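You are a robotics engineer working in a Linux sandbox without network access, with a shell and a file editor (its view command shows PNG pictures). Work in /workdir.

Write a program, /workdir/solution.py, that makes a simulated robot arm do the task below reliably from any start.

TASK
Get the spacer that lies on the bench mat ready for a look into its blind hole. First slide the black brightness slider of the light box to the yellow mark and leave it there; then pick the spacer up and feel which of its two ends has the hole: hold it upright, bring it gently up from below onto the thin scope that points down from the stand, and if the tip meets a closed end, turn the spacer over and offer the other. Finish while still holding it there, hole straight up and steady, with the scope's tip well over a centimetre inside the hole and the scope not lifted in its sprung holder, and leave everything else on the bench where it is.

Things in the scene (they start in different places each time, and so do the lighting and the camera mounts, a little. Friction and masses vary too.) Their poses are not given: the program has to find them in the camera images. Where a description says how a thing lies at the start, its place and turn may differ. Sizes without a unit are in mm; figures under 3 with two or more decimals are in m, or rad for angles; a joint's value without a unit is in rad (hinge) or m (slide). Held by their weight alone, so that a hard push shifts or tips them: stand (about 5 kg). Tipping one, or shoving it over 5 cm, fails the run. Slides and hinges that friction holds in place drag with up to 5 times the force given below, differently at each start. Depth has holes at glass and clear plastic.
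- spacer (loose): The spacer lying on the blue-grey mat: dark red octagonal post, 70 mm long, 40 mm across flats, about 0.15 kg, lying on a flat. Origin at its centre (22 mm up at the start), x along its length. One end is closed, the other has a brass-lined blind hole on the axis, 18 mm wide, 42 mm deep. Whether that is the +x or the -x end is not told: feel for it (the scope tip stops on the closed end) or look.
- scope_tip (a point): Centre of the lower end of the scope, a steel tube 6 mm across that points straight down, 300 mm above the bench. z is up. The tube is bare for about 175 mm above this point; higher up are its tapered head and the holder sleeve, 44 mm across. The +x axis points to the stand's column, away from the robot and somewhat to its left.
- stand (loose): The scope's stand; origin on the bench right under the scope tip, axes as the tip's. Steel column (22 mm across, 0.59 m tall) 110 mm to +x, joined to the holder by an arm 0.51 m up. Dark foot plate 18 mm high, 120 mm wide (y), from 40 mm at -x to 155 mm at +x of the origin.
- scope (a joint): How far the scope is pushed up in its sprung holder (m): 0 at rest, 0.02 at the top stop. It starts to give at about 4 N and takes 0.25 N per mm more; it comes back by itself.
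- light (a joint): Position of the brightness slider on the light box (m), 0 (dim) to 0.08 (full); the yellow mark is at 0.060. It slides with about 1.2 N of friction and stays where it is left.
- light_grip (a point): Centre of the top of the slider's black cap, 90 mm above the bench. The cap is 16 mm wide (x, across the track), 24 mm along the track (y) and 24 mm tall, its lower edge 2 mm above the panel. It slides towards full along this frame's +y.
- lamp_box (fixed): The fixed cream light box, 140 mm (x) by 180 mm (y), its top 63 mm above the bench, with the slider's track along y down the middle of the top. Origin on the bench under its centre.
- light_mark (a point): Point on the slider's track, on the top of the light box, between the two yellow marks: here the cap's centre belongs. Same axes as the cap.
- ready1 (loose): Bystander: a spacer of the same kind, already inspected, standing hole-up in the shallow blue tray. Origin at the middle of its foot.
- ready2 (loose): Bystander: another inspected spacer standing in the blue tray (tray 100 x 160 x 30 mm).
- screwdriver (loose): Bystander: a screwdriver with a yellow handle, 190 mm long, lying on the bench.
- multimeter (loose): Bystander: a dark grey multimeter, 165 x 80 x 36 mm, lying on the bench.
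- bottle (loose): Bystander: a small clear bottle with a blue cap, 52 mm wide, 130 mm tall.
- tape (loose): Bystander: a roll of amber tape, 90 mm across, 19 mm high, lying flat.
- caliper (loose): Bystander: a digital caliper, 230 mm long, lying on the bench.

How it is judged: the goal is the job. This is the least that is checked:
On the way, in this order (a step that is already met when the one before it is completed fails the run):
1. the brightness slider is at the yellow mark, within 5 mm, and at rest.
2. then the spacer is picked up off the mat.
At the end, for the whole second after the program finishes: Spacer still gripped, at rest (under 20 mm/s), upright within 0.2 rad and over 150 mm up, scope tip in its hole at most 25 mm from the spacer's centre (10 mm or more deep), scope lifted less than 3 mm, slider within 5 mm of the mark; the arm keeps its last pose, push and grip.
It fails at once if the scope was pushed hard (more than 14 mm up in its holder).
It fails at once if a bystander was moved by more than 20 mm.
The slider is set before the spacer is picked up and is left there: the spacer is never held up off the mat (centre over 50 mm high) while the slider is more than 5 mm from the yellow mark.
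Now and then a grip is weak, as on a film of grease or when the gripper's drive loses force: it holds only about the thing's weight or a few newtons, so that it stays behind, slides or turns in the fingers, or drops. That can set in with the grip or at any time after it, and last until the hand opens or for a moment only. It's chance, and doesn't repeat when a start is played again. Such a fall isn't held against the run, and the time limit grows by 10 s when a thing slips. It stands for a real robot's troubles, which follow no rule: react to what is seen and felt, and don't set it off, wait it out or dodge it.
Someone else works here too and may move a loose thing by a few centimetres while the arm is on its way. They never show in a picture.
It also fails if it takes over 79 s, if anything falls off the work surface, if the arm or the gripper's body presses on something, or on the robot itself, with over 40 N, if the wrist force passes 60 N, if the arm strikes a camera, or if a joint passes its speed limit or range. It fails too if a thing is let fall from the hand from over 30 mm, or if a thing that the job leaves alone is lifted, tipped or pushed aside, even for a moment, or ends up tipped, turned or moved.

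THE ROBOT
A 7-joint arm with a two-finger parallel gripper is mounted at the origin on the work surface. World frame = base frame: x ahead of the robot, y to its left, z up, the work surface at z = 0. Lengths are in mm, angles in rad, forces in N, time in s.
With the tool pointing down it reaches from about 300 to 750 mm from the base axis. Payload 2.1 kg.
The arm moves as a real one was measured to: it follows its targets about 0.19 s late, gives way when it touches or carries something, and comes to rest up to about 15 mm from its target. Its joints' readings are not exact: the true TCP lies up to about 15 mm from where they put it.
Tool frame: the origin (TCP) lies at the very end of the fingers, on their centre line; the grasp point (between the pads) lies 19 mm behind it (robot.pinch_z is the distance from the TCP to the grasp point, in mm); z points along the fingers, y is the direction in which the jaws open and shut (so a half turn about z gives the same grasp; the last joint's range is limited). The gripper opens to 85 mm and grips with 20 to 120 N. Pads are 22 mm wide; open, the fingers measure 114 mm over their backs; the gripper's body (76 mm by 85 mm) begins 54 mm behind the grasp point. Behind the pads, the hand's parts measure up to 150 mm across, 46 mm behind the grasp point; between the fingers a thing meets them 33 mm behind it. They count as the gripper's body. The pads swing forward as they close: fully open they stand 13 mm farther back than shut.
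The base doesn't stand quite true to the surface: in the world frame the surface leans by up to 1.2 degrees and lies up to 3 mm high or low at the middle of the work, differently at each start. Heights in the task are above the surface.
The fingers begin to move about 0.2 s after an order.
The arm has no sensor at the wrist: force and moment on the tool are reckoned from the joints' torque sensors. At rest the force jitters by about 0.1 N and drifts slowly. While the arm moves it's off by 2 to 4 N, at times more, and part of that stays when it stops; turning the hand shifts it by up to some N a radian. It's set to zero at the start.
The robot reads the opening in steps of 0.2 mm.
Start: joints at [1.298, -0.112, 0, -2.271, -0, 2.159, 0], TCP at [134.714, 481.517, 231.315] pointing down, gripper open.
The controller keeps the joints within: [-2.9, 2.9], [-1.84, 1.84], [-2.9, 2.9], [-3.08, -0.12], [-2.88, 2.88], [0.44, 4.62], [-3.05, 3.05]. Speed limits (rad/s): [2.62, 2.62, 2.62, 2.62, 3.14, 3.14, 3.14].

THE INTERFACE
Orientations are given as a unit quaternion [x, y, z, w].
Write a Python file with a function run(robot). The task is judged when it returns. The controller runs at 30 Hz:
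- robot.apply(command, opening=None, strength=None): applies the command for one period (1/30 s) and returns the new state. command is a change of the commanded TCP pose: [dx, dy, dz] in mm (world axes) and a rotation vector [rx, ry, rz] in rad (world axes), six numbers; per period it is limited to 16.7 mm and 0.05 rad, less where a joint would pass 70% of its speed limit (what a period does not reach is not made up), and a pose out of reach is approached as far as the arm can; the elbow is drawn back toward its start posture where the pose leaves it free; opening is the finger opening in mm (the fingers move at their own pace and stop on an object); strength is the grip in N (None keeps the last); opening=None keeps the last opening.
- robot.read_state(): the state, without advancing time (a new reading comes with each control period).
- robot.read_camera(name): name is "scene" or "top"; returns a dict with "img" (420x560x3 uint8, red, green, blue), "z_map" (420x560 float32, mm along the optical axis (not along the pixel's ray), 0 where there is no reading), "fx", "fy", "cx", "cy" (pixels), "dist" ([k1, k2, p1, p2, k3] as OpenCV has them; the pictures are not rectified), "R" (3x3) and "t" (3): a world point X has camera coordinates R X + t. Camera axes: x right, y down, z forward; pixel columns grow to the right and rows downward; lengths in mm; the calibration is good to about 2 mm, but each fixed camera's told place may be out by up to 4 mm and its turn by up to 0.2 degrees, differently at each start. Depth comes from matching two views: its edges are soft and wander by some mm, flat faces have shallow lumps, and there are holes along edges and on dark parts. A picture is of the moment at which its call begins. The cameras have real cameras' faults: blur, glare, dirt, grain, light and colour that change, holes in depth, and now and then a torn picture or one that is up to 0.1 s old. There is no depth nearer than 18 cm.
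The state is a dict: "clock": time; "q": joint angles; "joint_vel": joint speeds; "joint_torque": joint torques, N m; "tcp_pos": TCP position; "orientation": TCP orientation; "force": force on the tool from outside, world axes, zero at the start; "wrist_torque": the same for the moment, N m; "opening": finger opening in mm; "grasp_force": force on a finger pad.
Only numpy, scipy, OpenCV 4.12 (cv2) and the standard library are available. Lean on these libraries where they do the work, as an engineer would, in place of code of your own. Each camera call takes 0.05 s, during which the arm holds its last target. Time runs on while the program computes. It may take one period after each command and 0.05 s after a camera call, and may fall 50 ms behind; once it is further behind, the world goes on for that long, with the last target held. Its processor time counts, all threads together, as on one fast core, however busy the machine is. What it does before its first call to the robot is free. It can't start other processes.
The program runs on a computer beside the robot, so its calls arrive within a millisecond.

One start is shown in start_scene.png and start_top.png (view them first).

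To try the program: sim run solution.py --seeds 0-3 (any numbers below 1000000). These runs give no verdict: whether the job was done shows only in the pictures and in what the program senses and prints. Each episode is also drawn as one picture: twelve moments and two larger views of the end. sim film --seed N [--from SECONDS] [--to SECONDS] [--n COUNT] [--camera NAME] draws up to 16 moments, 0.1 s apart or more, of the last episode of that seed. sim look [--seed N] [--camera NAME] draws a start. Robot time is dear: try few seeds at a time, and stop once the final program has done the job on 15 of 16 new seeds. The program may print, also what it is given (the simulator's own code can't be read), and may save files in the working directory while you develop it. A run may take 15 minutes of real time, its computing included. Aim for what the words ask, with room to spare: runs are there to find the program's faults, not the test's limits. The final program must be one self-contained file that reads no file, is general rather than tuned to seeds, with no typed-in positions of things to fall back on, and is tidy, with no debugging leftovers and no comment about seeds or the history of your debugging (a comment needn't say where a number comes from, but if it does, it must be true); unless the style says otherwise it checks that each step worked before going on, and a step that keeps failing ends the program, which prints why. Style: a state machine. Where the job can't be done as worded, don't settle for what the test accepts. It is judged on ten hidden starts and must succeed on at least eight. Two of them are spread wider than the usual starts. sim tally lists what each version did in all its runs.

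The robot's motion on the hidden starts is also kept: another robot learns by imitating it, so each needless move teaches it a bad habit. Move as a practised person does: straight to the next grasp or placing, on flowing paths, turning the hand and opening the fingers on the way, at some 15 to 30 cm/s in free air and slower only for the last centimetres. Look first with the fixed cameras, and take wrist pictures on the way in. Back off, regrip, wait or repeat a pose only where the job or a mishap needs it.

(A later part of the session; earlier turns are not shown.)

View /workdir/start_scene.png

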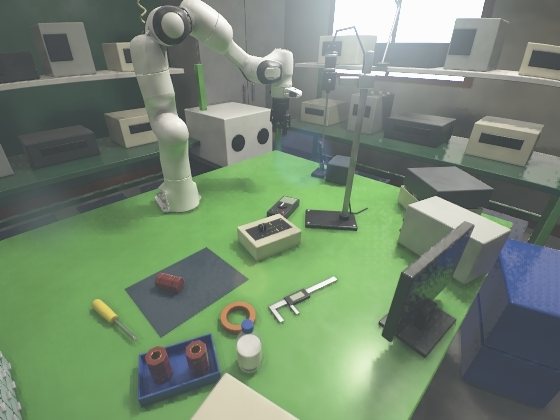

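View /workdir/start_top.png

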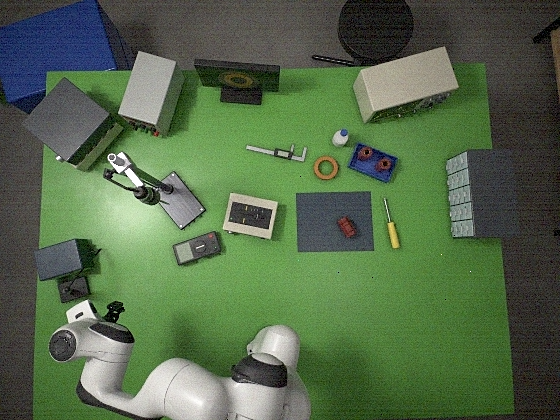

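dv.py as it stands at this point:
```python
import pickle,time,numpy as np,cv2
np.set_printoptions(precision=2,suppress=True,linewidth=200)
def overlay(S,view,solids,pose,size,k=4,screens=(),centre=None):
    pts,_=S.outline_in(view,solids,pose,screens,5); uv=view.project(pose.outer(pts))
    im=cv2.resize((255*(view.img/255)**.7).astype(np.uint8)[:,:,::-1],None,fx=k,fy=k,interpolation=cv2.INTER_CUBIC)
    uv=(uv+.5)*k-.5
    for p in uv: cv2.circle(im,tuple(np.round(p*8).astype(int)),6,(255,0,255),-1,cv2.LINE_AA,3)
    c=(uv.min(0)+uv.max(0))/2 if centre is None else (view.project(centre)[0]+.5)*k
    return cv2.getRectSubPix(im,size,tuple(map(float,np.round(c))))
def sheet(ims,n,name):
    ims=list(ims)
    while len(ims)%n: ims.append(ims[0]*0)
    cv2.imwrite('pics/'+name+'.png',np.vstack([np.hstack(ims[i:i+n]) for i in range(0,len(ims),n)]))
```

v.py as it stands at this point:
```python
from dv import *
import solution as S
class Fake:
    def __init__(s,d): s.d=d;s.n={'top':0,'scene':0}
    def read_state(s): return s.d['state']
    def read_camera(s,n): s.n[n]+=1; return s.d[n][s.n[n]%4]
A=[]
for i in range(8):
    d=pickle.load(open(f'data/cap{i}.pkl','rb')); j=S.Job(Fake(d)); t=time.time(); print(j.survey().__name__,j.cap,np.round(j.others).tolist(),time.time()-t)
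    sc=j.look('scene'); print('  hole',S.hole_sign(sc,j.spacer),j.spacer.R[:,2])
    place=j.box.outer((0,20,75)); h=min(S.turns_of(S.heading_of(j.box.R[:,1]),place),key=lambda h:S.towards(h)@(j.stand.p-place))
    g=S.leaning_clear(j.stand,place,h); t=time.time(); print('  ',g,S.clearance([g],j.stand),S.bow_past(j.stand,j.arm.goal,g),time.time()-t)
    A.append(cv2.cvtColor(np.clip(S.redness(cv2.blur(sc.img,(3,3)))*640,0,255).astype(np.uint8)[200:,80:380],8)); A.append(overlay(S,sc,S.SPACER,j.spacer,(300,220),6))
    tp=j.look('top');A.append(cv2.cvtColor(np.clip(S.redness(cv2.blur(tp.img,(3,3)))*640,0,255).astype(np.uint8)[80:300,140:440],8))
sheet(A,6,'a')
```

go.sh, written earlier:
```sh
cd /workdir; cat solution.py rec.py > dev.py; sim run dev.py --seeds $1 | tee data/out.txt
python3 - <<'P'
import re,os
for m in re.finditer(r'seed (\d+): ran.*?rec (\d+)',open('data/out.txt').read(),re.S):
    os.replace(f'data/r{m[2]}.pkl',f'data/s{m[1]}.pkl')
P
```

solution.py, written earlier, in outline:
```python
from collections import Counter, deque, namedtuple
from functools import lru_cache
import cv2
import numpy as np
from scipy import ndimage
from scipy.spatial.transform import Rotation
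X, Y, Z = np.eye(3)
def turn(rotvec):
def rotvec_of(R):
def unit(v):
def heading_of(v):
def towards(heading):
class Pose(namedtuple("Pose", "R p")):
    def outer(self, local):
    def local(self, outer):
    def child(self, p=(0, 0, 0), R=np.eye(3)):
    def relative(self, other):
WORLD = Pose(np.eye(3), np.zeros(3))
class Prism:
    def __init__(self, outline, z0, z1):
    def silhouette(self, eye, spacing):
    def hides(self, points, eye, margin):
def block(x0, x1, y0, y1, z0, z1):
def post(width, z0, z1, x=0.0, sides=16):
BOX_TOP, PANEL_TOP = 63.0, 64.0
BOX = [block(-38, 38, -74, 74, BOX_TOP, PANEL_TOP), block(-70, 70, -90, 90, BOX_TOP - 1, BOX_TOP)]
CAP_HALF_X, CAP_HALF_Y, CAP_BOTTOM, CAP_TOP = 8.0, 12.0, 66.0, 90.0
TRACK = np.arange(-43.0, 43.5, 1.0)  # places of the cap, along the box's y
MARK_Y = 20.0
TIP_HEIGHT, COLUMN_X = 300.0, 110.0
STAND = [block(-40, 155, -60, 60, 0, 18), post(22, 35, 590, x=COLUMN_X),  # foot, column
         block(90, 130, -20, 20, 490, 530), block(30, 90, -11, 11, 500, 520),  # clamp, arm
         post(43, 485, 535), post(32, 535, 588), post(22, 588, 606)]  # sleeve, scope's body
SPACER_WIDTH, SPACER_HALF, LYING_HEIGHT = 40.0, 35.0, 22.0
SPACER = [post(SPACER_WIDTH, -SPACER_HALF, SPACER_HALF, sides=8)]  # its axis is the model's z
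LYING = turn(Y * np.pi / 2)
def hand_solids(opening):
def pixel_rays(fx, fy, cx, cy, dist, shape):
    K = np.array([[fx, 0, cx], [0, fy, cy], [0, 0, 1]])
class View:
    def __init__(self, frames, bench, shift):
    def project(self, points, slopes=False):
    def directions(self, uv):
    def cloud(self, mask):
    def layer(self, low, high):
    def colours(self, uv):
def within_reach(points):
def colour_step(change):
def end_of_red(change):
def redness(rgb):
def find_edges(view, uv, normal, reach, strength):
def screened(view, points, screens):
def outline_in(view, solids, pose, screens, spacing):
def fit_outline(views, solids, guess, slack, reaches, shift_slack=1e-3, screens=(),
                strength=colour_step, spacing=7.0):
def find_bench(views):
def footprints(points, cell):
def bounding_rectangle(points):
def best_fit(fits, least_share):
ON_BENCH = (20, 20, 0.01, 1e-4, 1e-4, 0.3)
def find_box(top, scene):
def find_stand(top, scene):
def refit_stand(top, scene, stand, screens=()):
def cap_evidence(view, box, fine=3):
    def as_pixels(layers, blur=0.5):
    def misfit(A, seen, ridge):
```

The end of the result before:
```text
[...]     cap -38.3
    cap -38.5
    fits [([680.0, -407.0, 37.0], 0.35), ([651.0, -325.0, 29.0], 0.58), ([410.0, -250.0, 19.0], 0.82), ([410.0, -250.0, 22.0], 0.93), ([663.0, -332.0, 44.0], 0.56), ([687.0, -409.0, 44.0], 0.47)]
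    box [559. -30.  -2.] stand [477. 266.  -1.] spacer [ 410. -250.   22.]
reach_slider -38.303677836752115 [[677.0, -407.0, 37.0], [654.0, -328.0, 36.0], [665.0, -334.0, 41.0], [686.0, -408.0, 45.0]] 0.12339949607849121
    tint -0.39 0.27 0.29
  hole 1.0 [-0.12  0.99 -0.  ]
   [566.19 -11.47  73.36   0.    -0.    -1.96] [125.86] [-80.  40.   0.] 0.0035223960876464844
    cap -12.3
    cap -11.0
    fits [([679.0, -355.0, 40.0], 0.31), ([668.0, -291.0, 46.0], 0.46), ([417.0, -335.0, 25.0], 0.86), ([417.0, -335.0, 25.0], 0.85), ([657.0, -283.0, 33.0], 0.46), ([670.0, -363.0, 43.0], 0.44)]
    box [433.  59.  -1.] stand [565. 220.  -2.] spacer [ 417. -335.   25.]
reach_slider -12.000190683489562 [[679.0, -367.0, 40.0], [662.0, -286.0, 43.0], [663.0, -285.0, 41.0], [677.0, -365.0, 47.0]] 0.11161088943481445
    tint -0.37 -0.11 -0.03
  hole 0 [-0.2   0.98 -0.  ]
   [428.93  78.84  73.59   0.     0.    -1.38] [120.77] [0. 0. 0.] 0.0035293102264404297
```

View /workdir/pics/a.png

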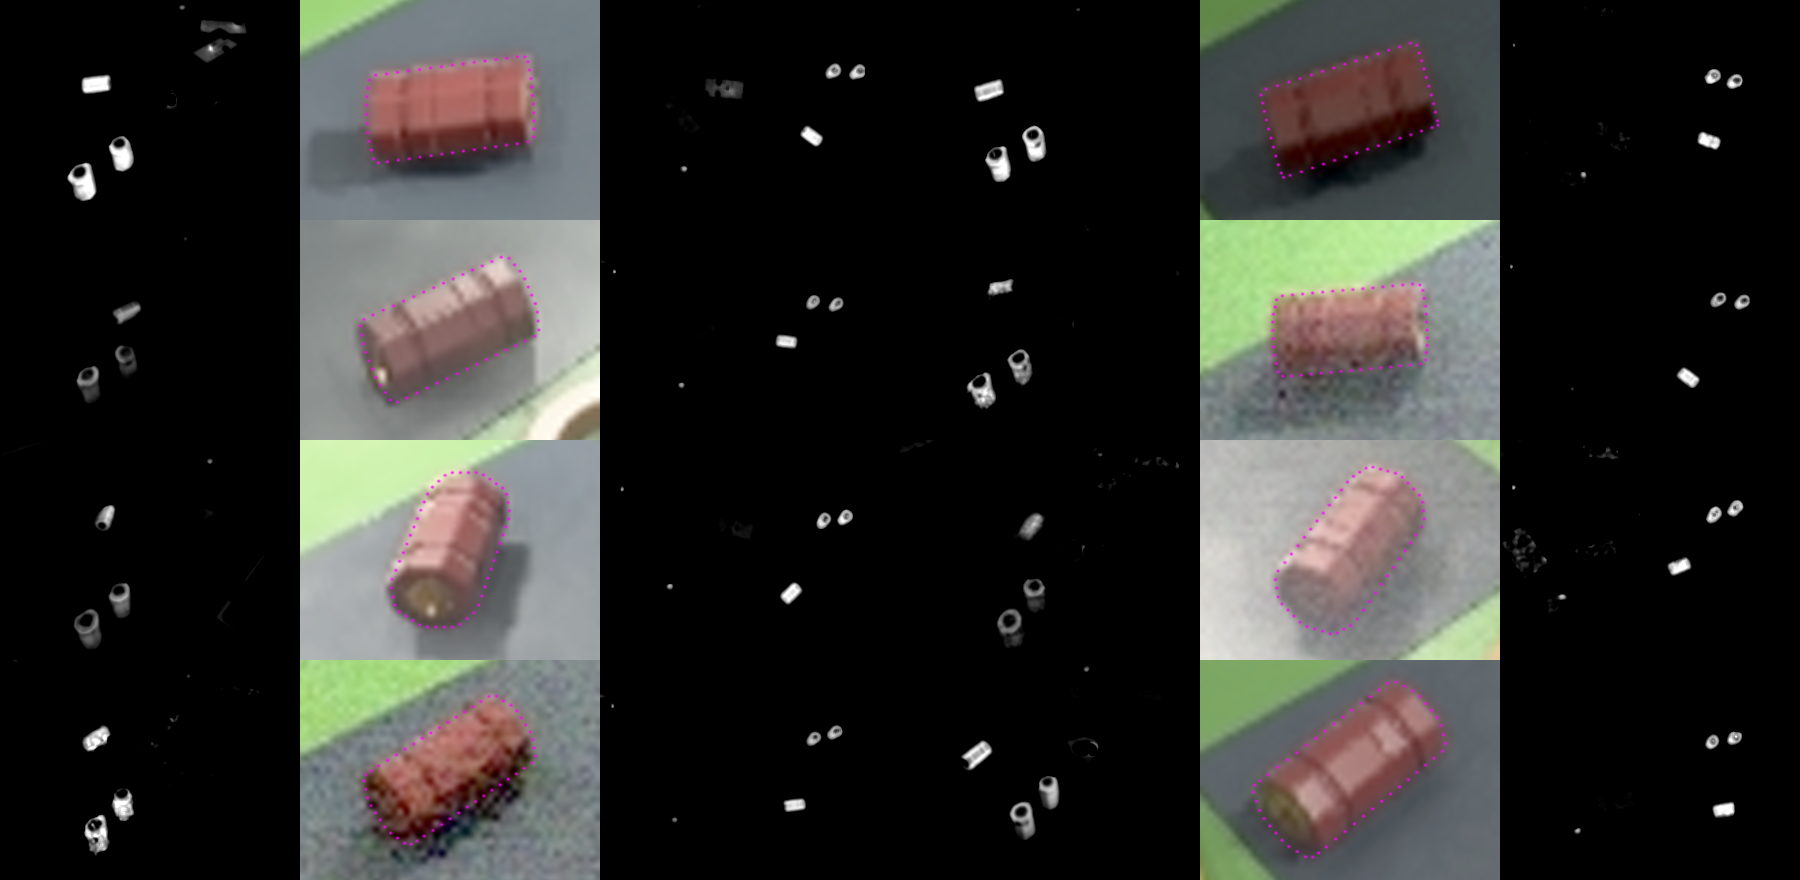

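```bash
cd /workdir; sed -i "/print('    fits'/d" solution.py; bash go.sh 0-1
```

```text
seed 0: ran (18.33 s, 0.17 s of it while the program computed)
  peaks (forces smoothed over 0.04 s; joint_speed as a share of its limit): {'wrist_N': 10.38, 'joint_speed': 0.47}
  printed:
      0.0 s  survey
        cap -20.4
        cap -20.5
        box [441.  53.  -1.] stand [614. 188.   0.] spacer [ 378. -227.   23.]
      0.4 s  reach_slider
        hover [441.77  31.88 113.76   0.     0.    -1.54] [ 0.  0. 25.] 3.2301985709335534
      4.5 s  slide
        slid [0.1 0.1 0. ] 15.33
      6.8 s  reach_spacer
        cap 22.3
        cap 21.6
        cap 21.6
        moved [-2.1  0.5 -0.8] 1.0
      9.8 s  pick
     10.4 s  carry
     13.6 s  aim
        stand [-0.5  0.4  0.7] 0.85
        tint -1.0 0.04 0.27
        held [ -0.3  -0.4 -12.3] [ 0.98 -0.    0.22] 0.74 way [-2.7  7.5 29.3] 1.0
     14.1 s  offer
     16.9 s  confirm
        tip in spacer [  5.7   2.6 -11.3] [ 0.15  0.19 -0.97] 0.57
    done: the scope is in the spacer's hole
    rec 545785
seed 1: ran (11.17 s, 0.13 s of it while the program computed)
  peaks (forces smoothed over 0.04 s; joint_speed as a share of its limit): {'wrist_N': 22.41, 'joint_speed': 0.24}
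  printed:
      0.0 s  survey
        cap -21.0
        cap -20.2
        box [536.  88.  -2.] stand [439. 344.   2.] spacer [ 507. -217.   21.]
      0.4 s  reach_slider
        hover [545.06  68.59 112.93   0.     0.    -1.12] [-40. -40.  25.] 3.3119890753515566
      4.6 s  slide
        slid [ 0.  -0.3  0.2] 15.120000000000001
      7.7 s  reach_spacer
        tint -0.28 0.08 0.11
        cap 24.1
        cap 23.9
        cap 22.1
    stopped: lost
    rec 545112
seed 0 drawn, picture: /workdir/pics/film_11_0.png
seed 1 drawn, picture: /workdir/pics/film_11_1.png
2 run
```

View /workdir/pics/film_11_0.png

```bash
cd /workdir; cat >> dv.py <<'E'
import solution as S
from scipy.spatial.transform import Rotation as Rot
class Run:
    def __init__(s,seed):
        s.__dict__.update(pickle.load(open(f'data/s{seed}.pkl','rb'))); s.bench=S.Pose(*s.bench); s.box=S.Pose(*s.box); s.stand=S.Pose(*s.stand)
    def view(s,i): n,st,f=s.pics[i]; return S.View([f],s.bench,s.shifts[n])
    def hand(s,st): return s.bench.relative(S.Pose(Rot.from_quat(st['orientation']).as_matrix(),st['tcp_pos']))
    def trace(s,t0,t1,k=2):
        for st,c,op,e,tr in s.log[::k]:
            if t0<=st['clock']<=t1: print('%.2f'%st['clock'],s.hand(st).p.round(1),'e',e[:3].round(1),(e[3:]*57).round(1),'tr',tr[:3].round(1),'F',st['force'].round(1),round(st['opening'],1),round(st['grasp_force']))
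def crop(view,centre,size,k):
    im=cv2.resize((255*(view.img/255)**.7).astype(np.uint8)[:,:,::-1],None,fx=k,fy=k,interpolation=cv2.INTER_CUBIC)
    return cv2.getRectSubPix(im,size,tuple(map(float,np.round((view.project(centre)[0]+.5)*k))))
E
cat > v.py <<'E'
from dv import *
A=[]
for seed in(0,1):
    r=Run(seed)
    for i,(n,st,f) in enumerate(r.pics):
        if i>5:
            h=r.hand(st); A.append(overlay(S,r.view(i),S.hand_solids(st['opening']),h,(370,440),5,centre=h.outer([0,0,-40])))
sheet(A,5,'a')
r=Run(0); r.trace(3.4,7.2,3);print(); r.trace(9.2,10.9,3);print(); r.trace(13.2,18);print(); Run(1).trace(4,7.8,3)
E
python3 v.py
```

View /workdir/pics/a.png

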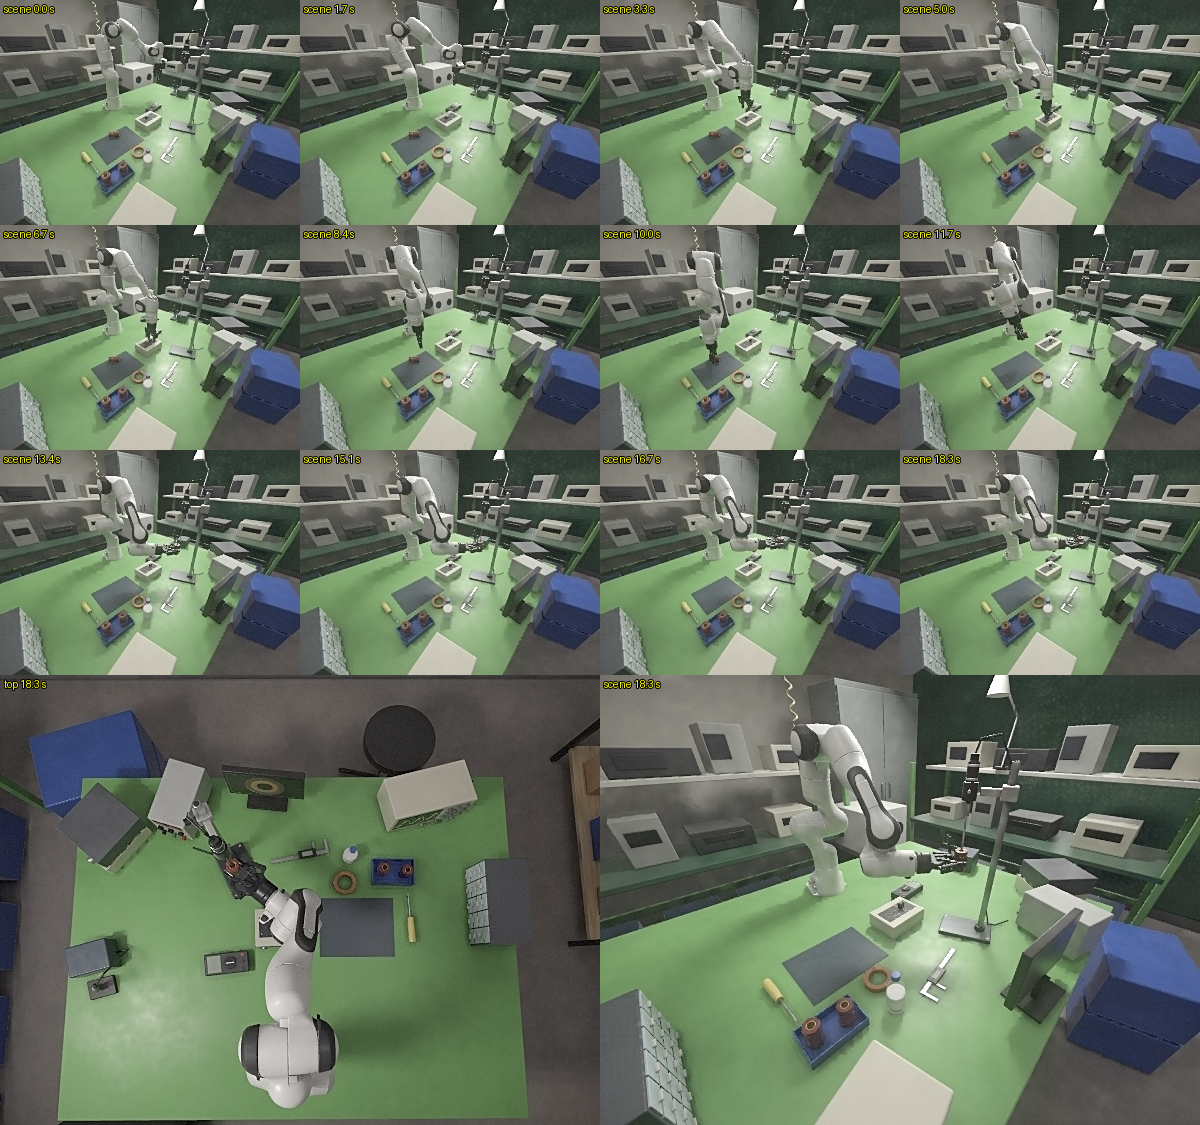

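```text
3.45 [426.3  38.2 122.3] e [ 7.3  6.5 -3.3] [-0.1  0.2  0.2] tr [ 7.9 -5.9 -1.8] F [ -2.  -13.7  -0.1] 50.0 0
3.55 [432.1  31.8 118.4] e [ 5.6  6.9 -2. ] [-0.   0.1  0.6] tr [ 8.8 -4.8 -2.1] F [ -2.4 -12.6  -0.8] 50.0 0
3.65 [436.7  27.3 115.2] e [ 3.6  7.5 -0.5] [ 0.  -0.   1.1] tr [ 9.7 -3.3 -2.2] F [ -1.7 -13.9  -1.8] 50.0 0
3.85 [441.9  24.4 111.7] e [-0.1  8.1  1.8] [ 0.1 -0.2  1.7] tr [ 9.9 -1.2 -2. ] F [ -2.  -14.4  -1.1] 50.0 0
3.95 [442.9  25.6 111.1] e [-1.  7.  1.] [ 0.1 -0.3  1.7] tr [ 9.8  1.  -1.6] F [ -2.2 -14.2  -0.9] 50.0 0
4.05 [443.5  28.  109.7] e [-1.5  4.8 -1.7] [ 0.1 -0.2  1.4] tr [ 9.5  2.4 -1.8] F [ -2.3 -13.3  -0.7] 50.0 0
4.15 [444.6  30.6 106.3] e [-2.4  2.1 -5.3] [ 0.1 -0.1  1.3] tr [ 9.   3.1 -2.7] F [ -1.7 -12.9   0.1] 50.0 0
4.25 [445.7  32.7  99.9] e [-3.6 -0.2 -7.7] [ 0.1 -0.   1.2] tr [ 8.4  3.2 -4.1] F [ -0.2 -13.5   0.3] 50.0 0
4.35 [446.2  33.8  91. ] e [-4.4 -1.6 -7.3] [0.2 0.  1.2] tr [ 7.6  3.  -5.7] F [ -1.7 -14.2  -2.1] 50.0 0
4.45 [445.7  34.1  81.1] e [-4.2 -2.2 -3.9] [ 0.3 -0.1  1.3] tr [ 6.6  2.5 -6.9] F [ -1.3 -14.   -1.8] 50.0 0
4.55 [444.8  33.8  72.7] e [-3.3 -2.1  1.4] [ 0.4 -0.3  1.3] tr [ 5.7  2.  -7. ] F [ -1.3 -14.   -0.4] 50.0 0
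4.65 [444.1  33.   67.9] e [-2.5 -1.4  5.7] [ 0.5 -0.4  1.1] tr [ 5.   1.6 -5.7] F [ -2.1 -14.1  -0.8] 50.0 0
4.75 [443.9  32.3  66.7] e [-2.2 -0.7  7.4] [ 0.5 -0.5  0.9] tr [ 4.4  1.4 -3.7] F [ -2.1 -14.   -0.3] 50.0 0
4.85 [445.2  31.6  67.1] e [-2.4  0.1  7.2] [ 0.4 -0.5  0.6] tr [ 3.8  1.4 -1.6] F [ -0.5 -14.2   0.3] 36.8 0
4.95 [447.   31.3  68.3] e [-4.3  0.5  5.9] [ 0.4 -0.1  0.4] tr [ 3.5  1.4 -1. ] F [  8.3 -13.  -10.7] 21.8 5
5.05 [450.   31.3  69.2] e [-8.2  0.6  4.6] [0.3 0.6 0. ] tr [ 3.5  1.4 -1. ] F [  0.  -13.6  -2. ] 15.3 46
5.15 [449.9  31.3  69.2] e [-8.2  0.6  4.6] [ 0.3  0.7 -0.3] tr [ 3.5  1.4 -1. ] F [ -0.3 -14.7  -2.5] 15.3 45
5.25 [450.   31.3  69.2] e [-0.   0.2  0. ] [ 0.3  0.6 -0.4] tr [ 3.5  1.4 -1. ] F [ -0.9 -14.7  -1.8] 15.3 45
5.35 [450.   31.3  69.2] e [-0.1  1.3 -0. ] [ 0.2  0.6 -0.4] tr [ 3.5  1.6 -1. ] F [ -1.  -15.2  -1. ] 15.3 45
5.45 [450.   31.4  69.2] e [-0.1  3.7 -0. ] [ 0.2  0.6 -0.4] tr [ 3.5  2.3 -1. ] F [ -1.4 -17.6  -0.8] 15.3 45
5.55 [450.   31.7  69.2] e [-0.3  7.6 -0. ] [ 0.2  0.6 -0.4] tr [ 3.5  3.9 -1. ] F [ -1.5 -19.   -0.6] 15.3 45
5.65 [449.9  34.3  69.2] e [-0.4 11.2 -0. ] [ 0.1  0.6 -0.6] tr [ 3.5  6.4 -1. ] F [ -2.3 -19.3  -0.4] 15.3 44
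5.75 [449.8  40.   69.2] e [-0.4 12.5 -0. ] [ 0.1  0.7 -0.8] tr [ 3.5  9.3 -1. ] F [ -1.3 -19.5   0.4] 15.3 43
5.85 [449.6  47.6  69.2] e [-0.4 11.4 -0. ] [ 0.1  0.7 -0.8] tr [ 3.5 12.1 -1. ] F [ -1.5 -18.   -0.4] 15.3 44
5.95 [449.3  56.1  69.2] e [-0.3  8.7 -0. ] [ 0.   0.6 -0.7] tr [ 3.5 14.5 -1. ] F [ -0.9 -19.2  -0.5] 15.3 44
6.05 [449.1  64.1  69.2] e [-0.1  5.   0. ] [-0.   0.6 -0.7] tr [ 3.5 16.  -1. ] F [ -2.  -17.9  -0. ] 15.3 44
6.15 [448.9  70.4  69.1] e [0. 1. 0.] [-0.   0.5 -0.6] tr [ 3.5 16.6 -1. ] F [ -1.4 -17.2  -0.4] 15.3 45
6.25 [448.8  74.   69.1] e [ 0.1 -2.1  0. ] [-0.   0.4 -0.5] tr [ 3.5 16.5 -1. ] F [ -1.5 -17.8  -0.5] 15.3 45
6.35 [448.7  74.9  69.1] e [ 0.2 -3.1  0. ] [-0.   0.3 -0.5] tr [ 3.5 16.5 -1. ] F [ -1.4 -17.6  -0.3] 15.3 45
6.45 [448.6  75.7  68.7] e [ 0.2 -3.1  0.2] [-0.   0.2 -0.4] tr [ 3.5 16.5 -1. ] F [ -0.6 -13.9  -1.4] 23.7 0
6.55 [448.7  79.   68.3] e [ 0.2 -5.9  0.7] [-0.1  0.1 -0.3] tr [ 3.5 16.  -1. ] F [ -1.1 -13.7  -1. ] 38.6 0
6.65 [448.9  81.4  68.3] e [ 0.  -8.8  2.1] [-0.2  0.1 -0.3] tr [ 3.5 13.7 -0.6] F [ -1.1 -13.2  -1.2] 49.8 0
6.75 [449.2  81.9  69.1] e [-0.1 -9.8  6. ] [-0.2  0.  -0.3] tr [ 3.5 11.2  0.5] F [ -1.4 -13.1  -1.3] 50.0 0
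6.85 [450.1  82.2  72.3] e [ -0.9 -10.1  12. ] [-0.2 -0.2 -0.3] tr [3.4 9.2 2.5] F [ -1.6 -12.7  -2.7] 50.0 0
7.00 [452.5  82.   85.8] e [ -3.  -10.3  15.9] [-0.2 -0.5 -0.2] tr [3.1 7.4 5.3] F [ -2.1 -13.1  -1.9] 50.0 0
7.10 [453.4  80.8  97.8] e [ -4.8 -11.1  14.3] [-0.3 -0.5 -0.2] tr [2.3 5.5 7.9] F [ -2.1 -12.4  -1.2] 50.0 0
7.20 [453.2  77.1 111.4] e [ -5.9 -12.8  11. ] [-0.4 -0.5 -0.4] tr [1.5 3.5 9.9] F [ -0.5 -11.3  -1.2] 50.0 0

9.25 [ 374.6 -228.9   67.5] e [ 2.5  2.8 -5.2] [ 0.1 -0.5  0.7] tr [ 7.6 -4.5 -2.3] F [ -6.8 -13.4   0.9] 85.0 0
9.35 [ 376.9 -227.5   62.1] e [-0.4  1.3 -8. ] [ 0.1 -0.2  0.5] tr [ 7.7 -4.1 -3.8] F [ -5.1 -12.7   0.6] 85.0 0
9.45 [ 378.4 -226.7   53.4] e [-2.4  0.3 -9.6] [0.  0.  0.4] tr [ 7.4 -4.1 -5.5] F [ -6.4 -12.9  -0. ] 85.0 0
9.55 [ 378.6 -226.3   42.1] e [-3.1 -0.2 -9. ] [-0.   0.1  0.4] tr [ 6.9 -4.1 -7.2] F [ -5.9 -13.2  -0.5] 85.0 0
9.65 [ 377.8 -226.1   29.4] e [-2.6 -0.5 -6.3] [-0.   0.   0.3] tr [ 6.5 -4.1 -8.5] F [ -6.5 -14.3   0. ] 85.0 0
9.75 [ 376.2 -225.8   17.2] e [-1.2 -0.7 -2.1] [-0.1 -0.1  0.2] tr [ 6.2 -4.2 -9.2] F [ -5.9 -14.4  -0.8] 85.0 0
9.85 [ 374.3 -225.6    7.3] e [ 0.6 -1.   2.9] [-0.1 -0.3  0.2] tr [ 6.2 -4.3 -8.9] F [ -5.1 -13.2   0.3] 85.0 0
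9.95 [ 373.1 -225.6    1.2] e [ 2.1 -1.1  7.3] [-0.1 -0.4  0.2] tr [ 6.5 -4.5 -7.3] F [ -5.9 -13.9   0.9] 85.0 0
10.05 [ 373.4 -226.    -0.7] e [ 2.4 -0.8  9.3] [-0.1 -0.5  0.2] tr [ 7.2 -4.7 -4.7] F [ -6.7 -13.9   0.3] 81.5 0
10.15 [ 375.5 -227.3    0.3] e [ 1.1 -0.   8.5] [-0.1 -0.4  0.2] tr [ 7.6 -4.8 -2.2] F [ -4.5 -15.9   5.4] 68.2 2
10.25 [ 380.4 -231.     3.4] e [-3.5  3.4  5.6] [0.2 0.2 0.3] tr [ 7.1 -4.2 -0.2] F [ -4.7 -15.    1.7] 53.5 1
10.35 [ 383.4 -233.     5.7] e [-7.1  5.9  3. ] [0.4 0.6 0.4] tr [ 6.6 -3.8  0.2] F [ -8.6 -13.6   8.3] 39.1 71
10.45 [ 384.  -232.6    6.5] e [-8.6  6.4  1.4] [0.4 0.8 0.4] tr [ 6.6 -3.8  0.2] F [ -5.9 -13.2  -1.4] 39.1 71
10.55 [ 383.5 -231.2    5.8] e [-8.2  5.   2.1] [0.3 0.8 0.4] tr [ 5.  -2.8  0.5] F [ -6.5 -13.6   1.6] 39.1 72
10.65 [ 383.6 -231.2    5.9] e [-8.   4.5  4.2] [0.2 0.8 0.4] tr [ 2.8 -1.6  1.4] F [ -5.8 -13.3  -0.4] 39.1 72
10.75 [ 382.6 -230.5    6.7] e [-7.6  4.2  9.3] [0.1 0.7 0.3] tr [ 0.9 -0.6  3.1] F [ -6.4 -12.9  -1.8] 39.1 72
10.85 [ 381.4 -229.4   11.4] e [-6.2  3.1 16.1] [-0.   0.3 -0.1] tr [-0.2  0.   5.6] F [ -6.3 -12.2  -1.8] 39.1 72

13.22 [594.6 171.2 239.8] e [11.  -1.1 -6.7] [ 0.4 -1.  -0.6] tr [8.  6.7 8.5] F [-1.5 -7.6 -8.8] 39.1 71
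13.28 [600.5 179.4 240. ] e [ 9.4 -1.8 -5.9] [ 0.3 -0.8 -0.6] tr [8.7 6.6 8.1] F [-2.3 -9.  -9. ] 39.1 71
13.35 [605.9 186.7 240. ] e [ 7.8 -2.6 -4.8] [ 0.2 -0.7 -0.6] tr [9.4 6.5 7.7] F [-3.  -7.2 -7.9] 39.1 71
13.42 [610.6 193.  239.7] e [ 6.1 -3.5 -3.7] [ 0.1 -0.6 -0.6] tr [10.1  6.1  7.3] F [-3.4 -5.7 -8.2] 39.1 71
13.48 [614.6 198.3 239.1] e [ 4.4 -4.8 -2.5] [ 0.1 -0.5 -0.7] tr [10.7  5.6  6.9] F [-3.2 -5.7 -8.4] 39.1 71
13.55 [618.  202.5 238.4] e [ 2.7 -6.1 -1.3] [-0.  -0.4 -0.7] tr [11.1  4.8  6.8] F [-2.2 -5.1 -8.6] 39.1 71
13.62 [620.7 205.3 237.5] e [ 0.9 -7.4 -0.1] [-0.1 -0.2 -0.7] tr [11.3  3.6  6.7] F [-1.5 -6.4 -8.6] 39.1 71
13.68 [622.8 206.3 236.7] e [-0.7 -8.   1. ] [-0.2 -0.1 -0.7] tr [11.3  2.1  6.8] F [-1.5 -6.8 -8.7] 39.1 71
13.75 [624.2 205.8 236.1] e [-2.  -7.5  1.8] [-0.2 -0.1 -0.6] tr [11.   0.6  7.1] F [-0.7 -6.7 -8.9] 39.1 71
13.82 [625.3 204.1 236.1] e [-3.  -6.   2.2] [-0.2 -0.  -0.5] tr [10.5 -0.6  7.4] F [-0.8 -6.7 -8.7] 39.1 71
13.88 [626.2 201.9 236.5] e [-3.9 -3.8  2. ] [-0.2  0.  -0.3] tr [ 9.8 -1.4  7.8] F [-1.3 -5.4 -7.9] 39.1 71
13.95 [626.9 199.7 236.9] e [-4.6 -1.4  1.6] [-0.3  0.1 -0.1] tr [ 9.  -1.7  8.1] F [-2.7 -5.8 -8. ] 39.1 71
14.12 [628.  196.5 237.7] e [-5.9  2.6  0.8] [-0.4  0.2  0.3] tr [ 8.  -1.5  8.2] F [-2.  -5.6 -8. ] 39.1 71
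14.18 [628.1 196.4 237.9] e [-6.   3.1  0.8] [-0.4  0.2  0.3] tr [ 6.8 -1.   8.3] F [-2.  -5.6 -8. ] 39.1 71
14.25 [628.  196.8 238.2] e [-5.9  3.2  1.2] [-0.5  0.2  0.3] tr [ 5.7 -0.4  8.5] F [-2.1 -5.4 -7.9] 39.1 71
14.32 [627.7 197.8 238.5] e [-5.6  2.8  2.1] [-0.5  0.2  0.3] tr [4.7 0.1 8.8] F [-2.3 -5.8 -8. ] 39.1 71
14.38 [627.4 199.1 239.1] e [-5.   2.1  3.7] [-0.6  0.3  0.2] tr [3.7 0.5 9.3] F [-2.1 -6.3 -8.3] 39.1 71
14.45 [627.1 200.7 240.4] e [-4.3  1.3  5.2] [-0.7  0.3  0. ] tr [ 3.   0.7 10.2] F [-1.9 -6.7 -8.6] 39.1 71
14.52 [626.9 202.4 243.1] e [-3.6  0.4  6. ] [-0.8  0.5 -0.1] tr [ 2.4  0.8 11.2] F [-1.7 -6.7 -8.5] 39.1 71
14.58 [626.9 204.  246.9] e [-3.1 -0.5  5.6] [-0.8  0.7 -0.2] tr [ 1.9  0.7 12.1] F [-1.7 -6.7 -9.4] 39.1 71
14.65 [627.1 205.2 251.2] e [-2.8 -1.3  4.1] [-0.8  1.1 -0.4] tr [ 1.4  0.6 12.9] F [-1.1 -6.7 -9.8] 39.1 71
14.72 [627.5 206.  255.2] e [-2.8 -1.7  2.1] [-0.7  1.4 -0.4] tr [ 0.9  0.4 13.3] F [-1.5 -6.1 -9.3] 39.1 71
14.78 [628.  206.5 258.7] e [-3.  -2.  -0.2] [-0.5  1.7 -0.4] tr [ 0.4  0.  13.4] F [-0.9 -6.1 -9.2] 39.1 71
14.85 [628.4 206.7 261.4] e [-3.3 -2.1 -2.4] [-0.2  1.8 -0.3] tr [-0.1 -0.3 13.1] F [-0.7 -6.7 -8.8] 39.1 71
14.92 [628.5 206.6 263.1] e [-3.5 -2.  -4.2] [-0.1  1.7 -0.2] tr [-0.8 -0.7 12.4] F [-0.3 -7.1 -8.8] 39.1 71
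14.98 [628.3 206.3 263.8] e [-3.4 -1.7 -5.1] [ 0.   1.6 -0.2] tr [-1.4 -1.  11.5] F [-0.8 -6.5 -8.8] 39.1 71
15.05 [627.7 205.9 263.7] e [-3.  -1.3 -5.3] [ 0.1  1.3 -0.1] tr [-2.  -1.2 10.5] F [-0.8 -6.9 -8.2] 39.1 71
15.12 [627.1 205.4 263. ] e [-2.4 -0.9 -4.8] [0.1 1.  0. ] tr [-2.4 -1.3  9.5] F [-1.4 -6.7 -8.1] 39.1 71
15.18 [626.4 205.  261.9] e [-1.7 -0.4 -3.8] [0.1 0.8 0.1] tr [-2.7 -1.4  8.8] F [-1.7 -6.9 -7.9] 39.1 71
15.25 [625.8 204.6 260.7] e [-1.   0.1 -2.6] [0.  0.5 0.2] tr [-2.9 -1.4  8.2] F [-1.3 -7.1 -7.7] 39.1 71
15.32 [625.2 204.3 259.7] e [-0.4  0.4 -1.4] [0.  0.3 0.2] tr [-2.9 -1.4  8. ] F [-1.2 -7.4 -7.8] 39.1 71
15.38 [624.8 204.2 259. ] e [ 0.1  0.6 -0.3] [0.  0.2 0.2] tr [-2.9 -1.3  7.9] F [-1.7 -7.6 -8.3] 39.1 71
15.45 [624.6 204.2 258.6] e [0.4 0.7 0.7] [-0.   0.   0.2] tr [-2.9 -1.2  8. ] F [-1.5 -7.3 -8.3] 39.1 71
15.52 [624.6 204.2 258.7] e [0.4 0.7 1.4] [-0.  -0.   0.2] tr [-2.9 -1.2  8.1] F [-1.8 -7.6 -8.3] 39.1 71
15.58 [624.7 204.3 259.1] e [0.4 0.6 2. ] [-0.1 -0.1  0.3] tr [-2.9 -1.1  8.5] F [-1.2 -7.6 -8.6] 39.1 71
15.65 [624.8 204.3 260. ] e [0.4 0.5 2.4] [-0.1 -0.1  0.3] tr [-2.9 -1.   8.9] F [-0.7 -7.5 -8.9] 39.1 71
15.72 [624.9 204.4 261.2] e [0.2 0.5 2.6] [-0.1 -0.1  0.3] tr [-2.9 -1.   9.3] F [-0.2 -6.7 -8.7] 39.1 71
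15.78 [625.1 204.4 262.9] e [0.1 0.4 2.5] [-0.1 -0.1  0.3] tr [-2.9 -1.   9.7] F [-0.6 -6.6 -9.3] 39.1 71
15.85 [625.4 204.5 264.9] e [-0.2  0.4  2.2] [-0.2 -0.1  0.3] tr [-2.9 -1.  10.1] F [-1.7 -6.7 -8.9] 39.1 71
15.92 [625.6 204.5 267.2] e [-0.4  0.4  1.7] [-0.2 -0.1  0.3] tr [-2.9 -0.9 10.4] F [-1.6 -5.8 -9.1] 39.1 71
15.98 [625.9 204.5 269.6] e [-0.7  0.4  1.1] [-0.2 -0.   0.3] tr [-2.9 -0.9 10.6] F [-1.4 -5.1 -9.2] 39.1 71
16.05 [626.2 204.5 272.1] e [-1.   0.4  0.5] [-0.3 -0.   0.4] tr [-3.1 -0.9 10.6] F [-1.6 -5.8 -8.8] 39.1 71
16.12 [626.5 204.4 274.6] e [-1.3  0.4 -0.2] [-0.3 -0.   0.4] tr [-3.2 -0.9 10.6] F [-1.7 -5.5 -8.8] 39.1 71
16.18 [626.7 204.4 277.1] e [-1.5  0.4 -0.7] [-0.3  0.   0.4] tr [-3.5 -0.9 10.6] F [-1.2 -6.  -9.1] 39.1 71
16.25 [626.9 204.3 279.4] e [-1.8  0.5 -1.2] [-0.3  0.   0.5] tr [-3.7 -0.9 10.4] F [-1.5 -6.1 -8. ] 39.1 71
16.32 [627.  204.2 281.5] e [-1.9  0.6 -1.5] [-0.4  0.   0.5] tr [-4.  -0.8 10.2] F [-2.2 -5.9 -8. ] 39.1 71
16.38 [627.  204.1 283.5] e [-1.9  0.7 -1.7] [-0.4  0.   0.5] tr [-4.3 -0.7 10. ] F [-2.4 -6.1 -8.2] 39.1 71
16.45 [626.8 204.1 285.2] e [-1.8  0.7 -1.8] [-0.4  0.1  0.5] tr [-4.6 -0.7  9.7] F [-1.6 -6.1 -8.6] 39.1 71
16.52 [626.5 204.1 286.7] e [-1.5  0.7 -1.8] [-0.4  0.1  0.5] tr [-4.9 -0.6  9.4] F [-1.2 -6.1 -8.7] 39.1 71
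16.58 [626.1 204.2 288. ] e [-1.2  0.7 -1.8] [-0.3  0.1  0.4] tr [-5.1 -0.5  9.1] F [-1.  -5.9 -8.7] 39.1 71
16.65 [625.8 204.3 289.1] e [-0.9  0.6 -1.7] [-0.3  0.   0.4] tr [-5.2 -0.4  8.8] F [-1.4 -5.4 -8.9] 39.1 71
16.72 [625.4 204.3 290.1] e [-0.5  0.5 -1.6] [-0.3  0.   0.3] tr [-5.3 -0.4  8.6] F [-1.7 -5.4 -9.2] 39.1 71
16.78 [625.2 204.4 290.8] e [-0.2  0.5 -1.6] [-0.2  0.   0.3] tr [-5.3 -0.4  8.3] F [-1.5 -5.7 -9.5] 39.1 71
16.85 [625.  204.5 291.4] e [ 0.   0.4 -1.5] [-0.2  0.   0.2] tr [-5.3 -0.3  8.1] F [-1.4 -5.5 -9.1] 39.1 71

4.07 [550.8  65.1 108.2] e [-5.9  4.2  3.2] [ 0.5 -0.   1.3] tr [10.5  3.2 -1.7] F [-7.4  7.3 -0.4] 50.0 0
4.17 [550.2  67.1 107.2] e [-5.5  2.1  0.1] [ 0.4 -0.1  1.2] tr [ 9.   3.9 -1.5] F [-7.5  7.  -0.3] 50.0 0
4.27 [549.4  68.6 104.5] e [-4.5  0.4 -4.1] [ 0.3 -0.3  1. ] tr [ 7.9  4.  -2. ] F [-7.6  6.6  0. ] 50.0 0
4.37 [549.3  69.5  98.8] e [-4.3 -0.7 -7.2] [ 0.3 -0.4  0.9] tr [ 7.   4.  -3.3] F [-8.4  7.  -0.3] 50.0 0
4.47 [548.9  69.8  90. ] e [-4.1 -1.2 -7.1] [ 0.3 -0.4  0.9] tr [ 6.2  3.8 -4.8] F [-8.   5.5 -0.5] 50.0 0
4.57 [548.   69.7  80. ] e [-3.3 -1.2 -3.6] [ 0.4 -0.5  0.9] tr [ 5.4  3.6 -6. ] F [-6.8  6.1 -1. ] 50.0 0
4.67 [547.1  69.4  71.7] e [-2.3 -0.9  1.6] [ 0.4 -0.5  0.9] tr [ 4.8  3.4 -6. ] F [-8.2  6.1  3.4] 50.0 3
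4.77 [547.8  69.4  71.9] e [-2.4 -0.9  2. ] [ 0.3 -0.4  1. ] tr [ 4.2  3.2 -5.3] F [-7.4  6.4  0.6] 50.0 0
4.87 [549.   69.8  71.9] e [-2.8 -0.8  1.8] [ 0.2 -0.3  1. ] tr [ 3.5  3.1 -4.8] F [-4.7  6.8  3.6] 46.4 1
4.97 [553.5  71.9  73.2] e [-7.1 -2.6  0.2] [-0.   0.6  0.9] tr [ 1.9  2.6 -4.7] F [-3.5  6.1  4.2] 31.7 2
5.07 [554.6  72.6  74.1] e [-9.6 -4.1 -1. ] [-0.2  1.1  0.8] tr [ 1.9  2.6 -4.7] F [-2.4  9.   4. ] 16.8 9
5.17 [555.1  72.9  74.3] e [-10.1  -4.2  -1.4] [-0.3  1.2  0.6] tr [ 1.9  2.6 -4.7] F [-5.6  5.6  6.5] 15.1 48
5.27 [555.1  72.9  74.3] e [-0.  0. -0.] [-0.4  1.2  0.5] tr [ 1.9  2.6 -4.7] F [-5.9  6.   7.2] 15.1 48
5.37 [555.3  73.   74.4] e [-0.3  0.3 -0.1] [-0.5  1.2  0.5] tr [ 1.9  2.6 -4.7] F [-7.4  3.9  5.7] 15.1 48
5.47 [555.2  73.1  74.5] e [-1.   1.6 -0.1] [-0.6  1.2  0.6] tr [ 1.8  2.8 -4.7] F [-6.1  2.9  3.8] 15.1 47
5.57 [555.2  73.2  74.5] e [-2.2  4.2 -0.1] [-0.6  1.1  0.5] tr [ 1.4  3.7 -4.7] F [-5.2  1.2  3.6] 15.1 47
5.67 [554.8  73.9  74.4] e [-4.   8.  -0.1] [-0.5  1.   0.3] tr [ 0.6  5.4 -4.7] F [-6.  -0.   4.5] 15.1 47
5.77 [553.6  76.2  74.3] e [-5.4 11.  -0. ] [-0.4  0.8 -0.1] tr [-0.6  7.8 -4.7] F [-7.  -2.6  7.7] 15.1 48
5.87 [552.5  78.7  74.3] e [-6.9 14.   0. ] [-0.2  0.6 -0.2] tr [-2.1 10.9 -4.7] F [-7.  -5.1  7.6] 15.1 49
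5.97 [551.3  81.3  74.3] e [-8.4 16.8  0. ] [ 0.   0.5 -0.1] tr [-3.9 14.7 -4.7] F [-7.9 -6.9  7.6] 15.1 50
6.07 [550.4  83.5  74.3] e [-9.6 19.2  0. ] [ 0.3  0.4 -0. ] tr [-6.2 19.3 -4.7] F [ -6.9 -10.    7.3] 15.1 52
6.17 [549.9  84.5  74.3] e [-10.8  21.5   0. ] [0.5 0.3 0.1] tr [-9.  24.8 -4.7] F [ -6.3 -13.5   6.6] 15.1 54
6.27 [549.8  84.7  74.3] e [-11.8  23.4   0.1] [0.9 0.4 0.2] tr [-12.2  25.   -4.7] F [ -5.2 -15.    5.9] 15.1 55
6.37 [549.7  84.7  74.3] e [-12.2  24.4   0.1] [1.  0.4 0.3] tr [-15.7  25.   -4.7] F [ -2.9 -15.3   4.3] 15.1 55
6.47 [549.6  84.8  74.2] e [-12.3  24.8   0.1] [1.  0.4 0.3] tr [-19.3  25.   -4.7] F [ -1.  -15.    3.5] 15.1 54
6.57 [549.3  85.3  74.2] e [-12.2  24.8   0.1] [1.  0.5 0.3] tr [-22.9  25.   -4.7] F [  0.4 -12.9   3.2] 15.1 54
6.67 [547.6  88.6  74.2] e [-11.1  22.6   0.2] [0.9 0.6 0.1] tr [-25.   25.   -4.7] F [ 0.9 -9.2  4. ] 15.1 53
6.77 [544.5  95.   74.1] e [-8.4 17.1  0.2] [ 0.7  0.6 -0.2] tr [-25.   25.   -4.7] F [ 0.7 -6.9  3.4] 15.1 51
6.87 [541.1 102.1  74.1] e [-4.9 10.   0.2] [ 0.4  0.5 -0.4] tr [-25.   25.   -4.7] F [ 0.4 -3.   2.9] 15.1 50
6.97 [538.4 107.7  74.1] e [-1.9  3.7  0.2] [ 0.1  0.3 -0.5] tr [-25.   25.   -4.7] F [ 0.9 -2.1  3.5] 15.1 50
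7.07 [536.9 111.   74.1] e [ 0.  -0.3  0.2] [-0.2  0.2 -0.5] tr [-25.   25.   -4.7] F [ 0.7 -2.8  3.4] 15.1 49
7.17 [536.2 112.3  74.1] e [ 0.9 -2.3  0.2] [-0.3  0.2 -0.5] tr [-25.   25.   -4.7] F [ 0.  -2.6  3.1] 15.1 49
7.27 [535.4 112.9  73.9] e [ 1.2 -2.8  0.2] [-0.3  0.2 -0.5] tr [-25.   25.   -4.7] F [-7.9 -6.5 14.8] 18.7 8
7.37 [528.9 115.2  73.3] e [ 6.2 -3.5  0.5] [-0.4 -0.5 -0.4] tr [-25.   25.   -4.7] F [-7.5 -2.   9.4] 33.4 4
7.47 [523.5 120.6  71.8] e [12.1 -8.9  2.4] [-0.6 -0.9 -0.7] tr [-22.   23.   -4.3] F [-8.9  2.7  3.4] 48.3 2
7.57 [522.1 123.7  71.8] e [ 14.9 -12.9   6.3] [-0.8 -1.1 -0.9] tr [-18.1  19.7  -2.9] F [-7.9  5.6  0.9] 50.0 0
7.67 [521.1 125.8  72.8] e [ 15.9 -15.6  12.8] [-0.9 -1.2 -1. ] tr [-14.7  16.5  -0.7] F [-7.   5.8 -0.4] 50.0 0
```

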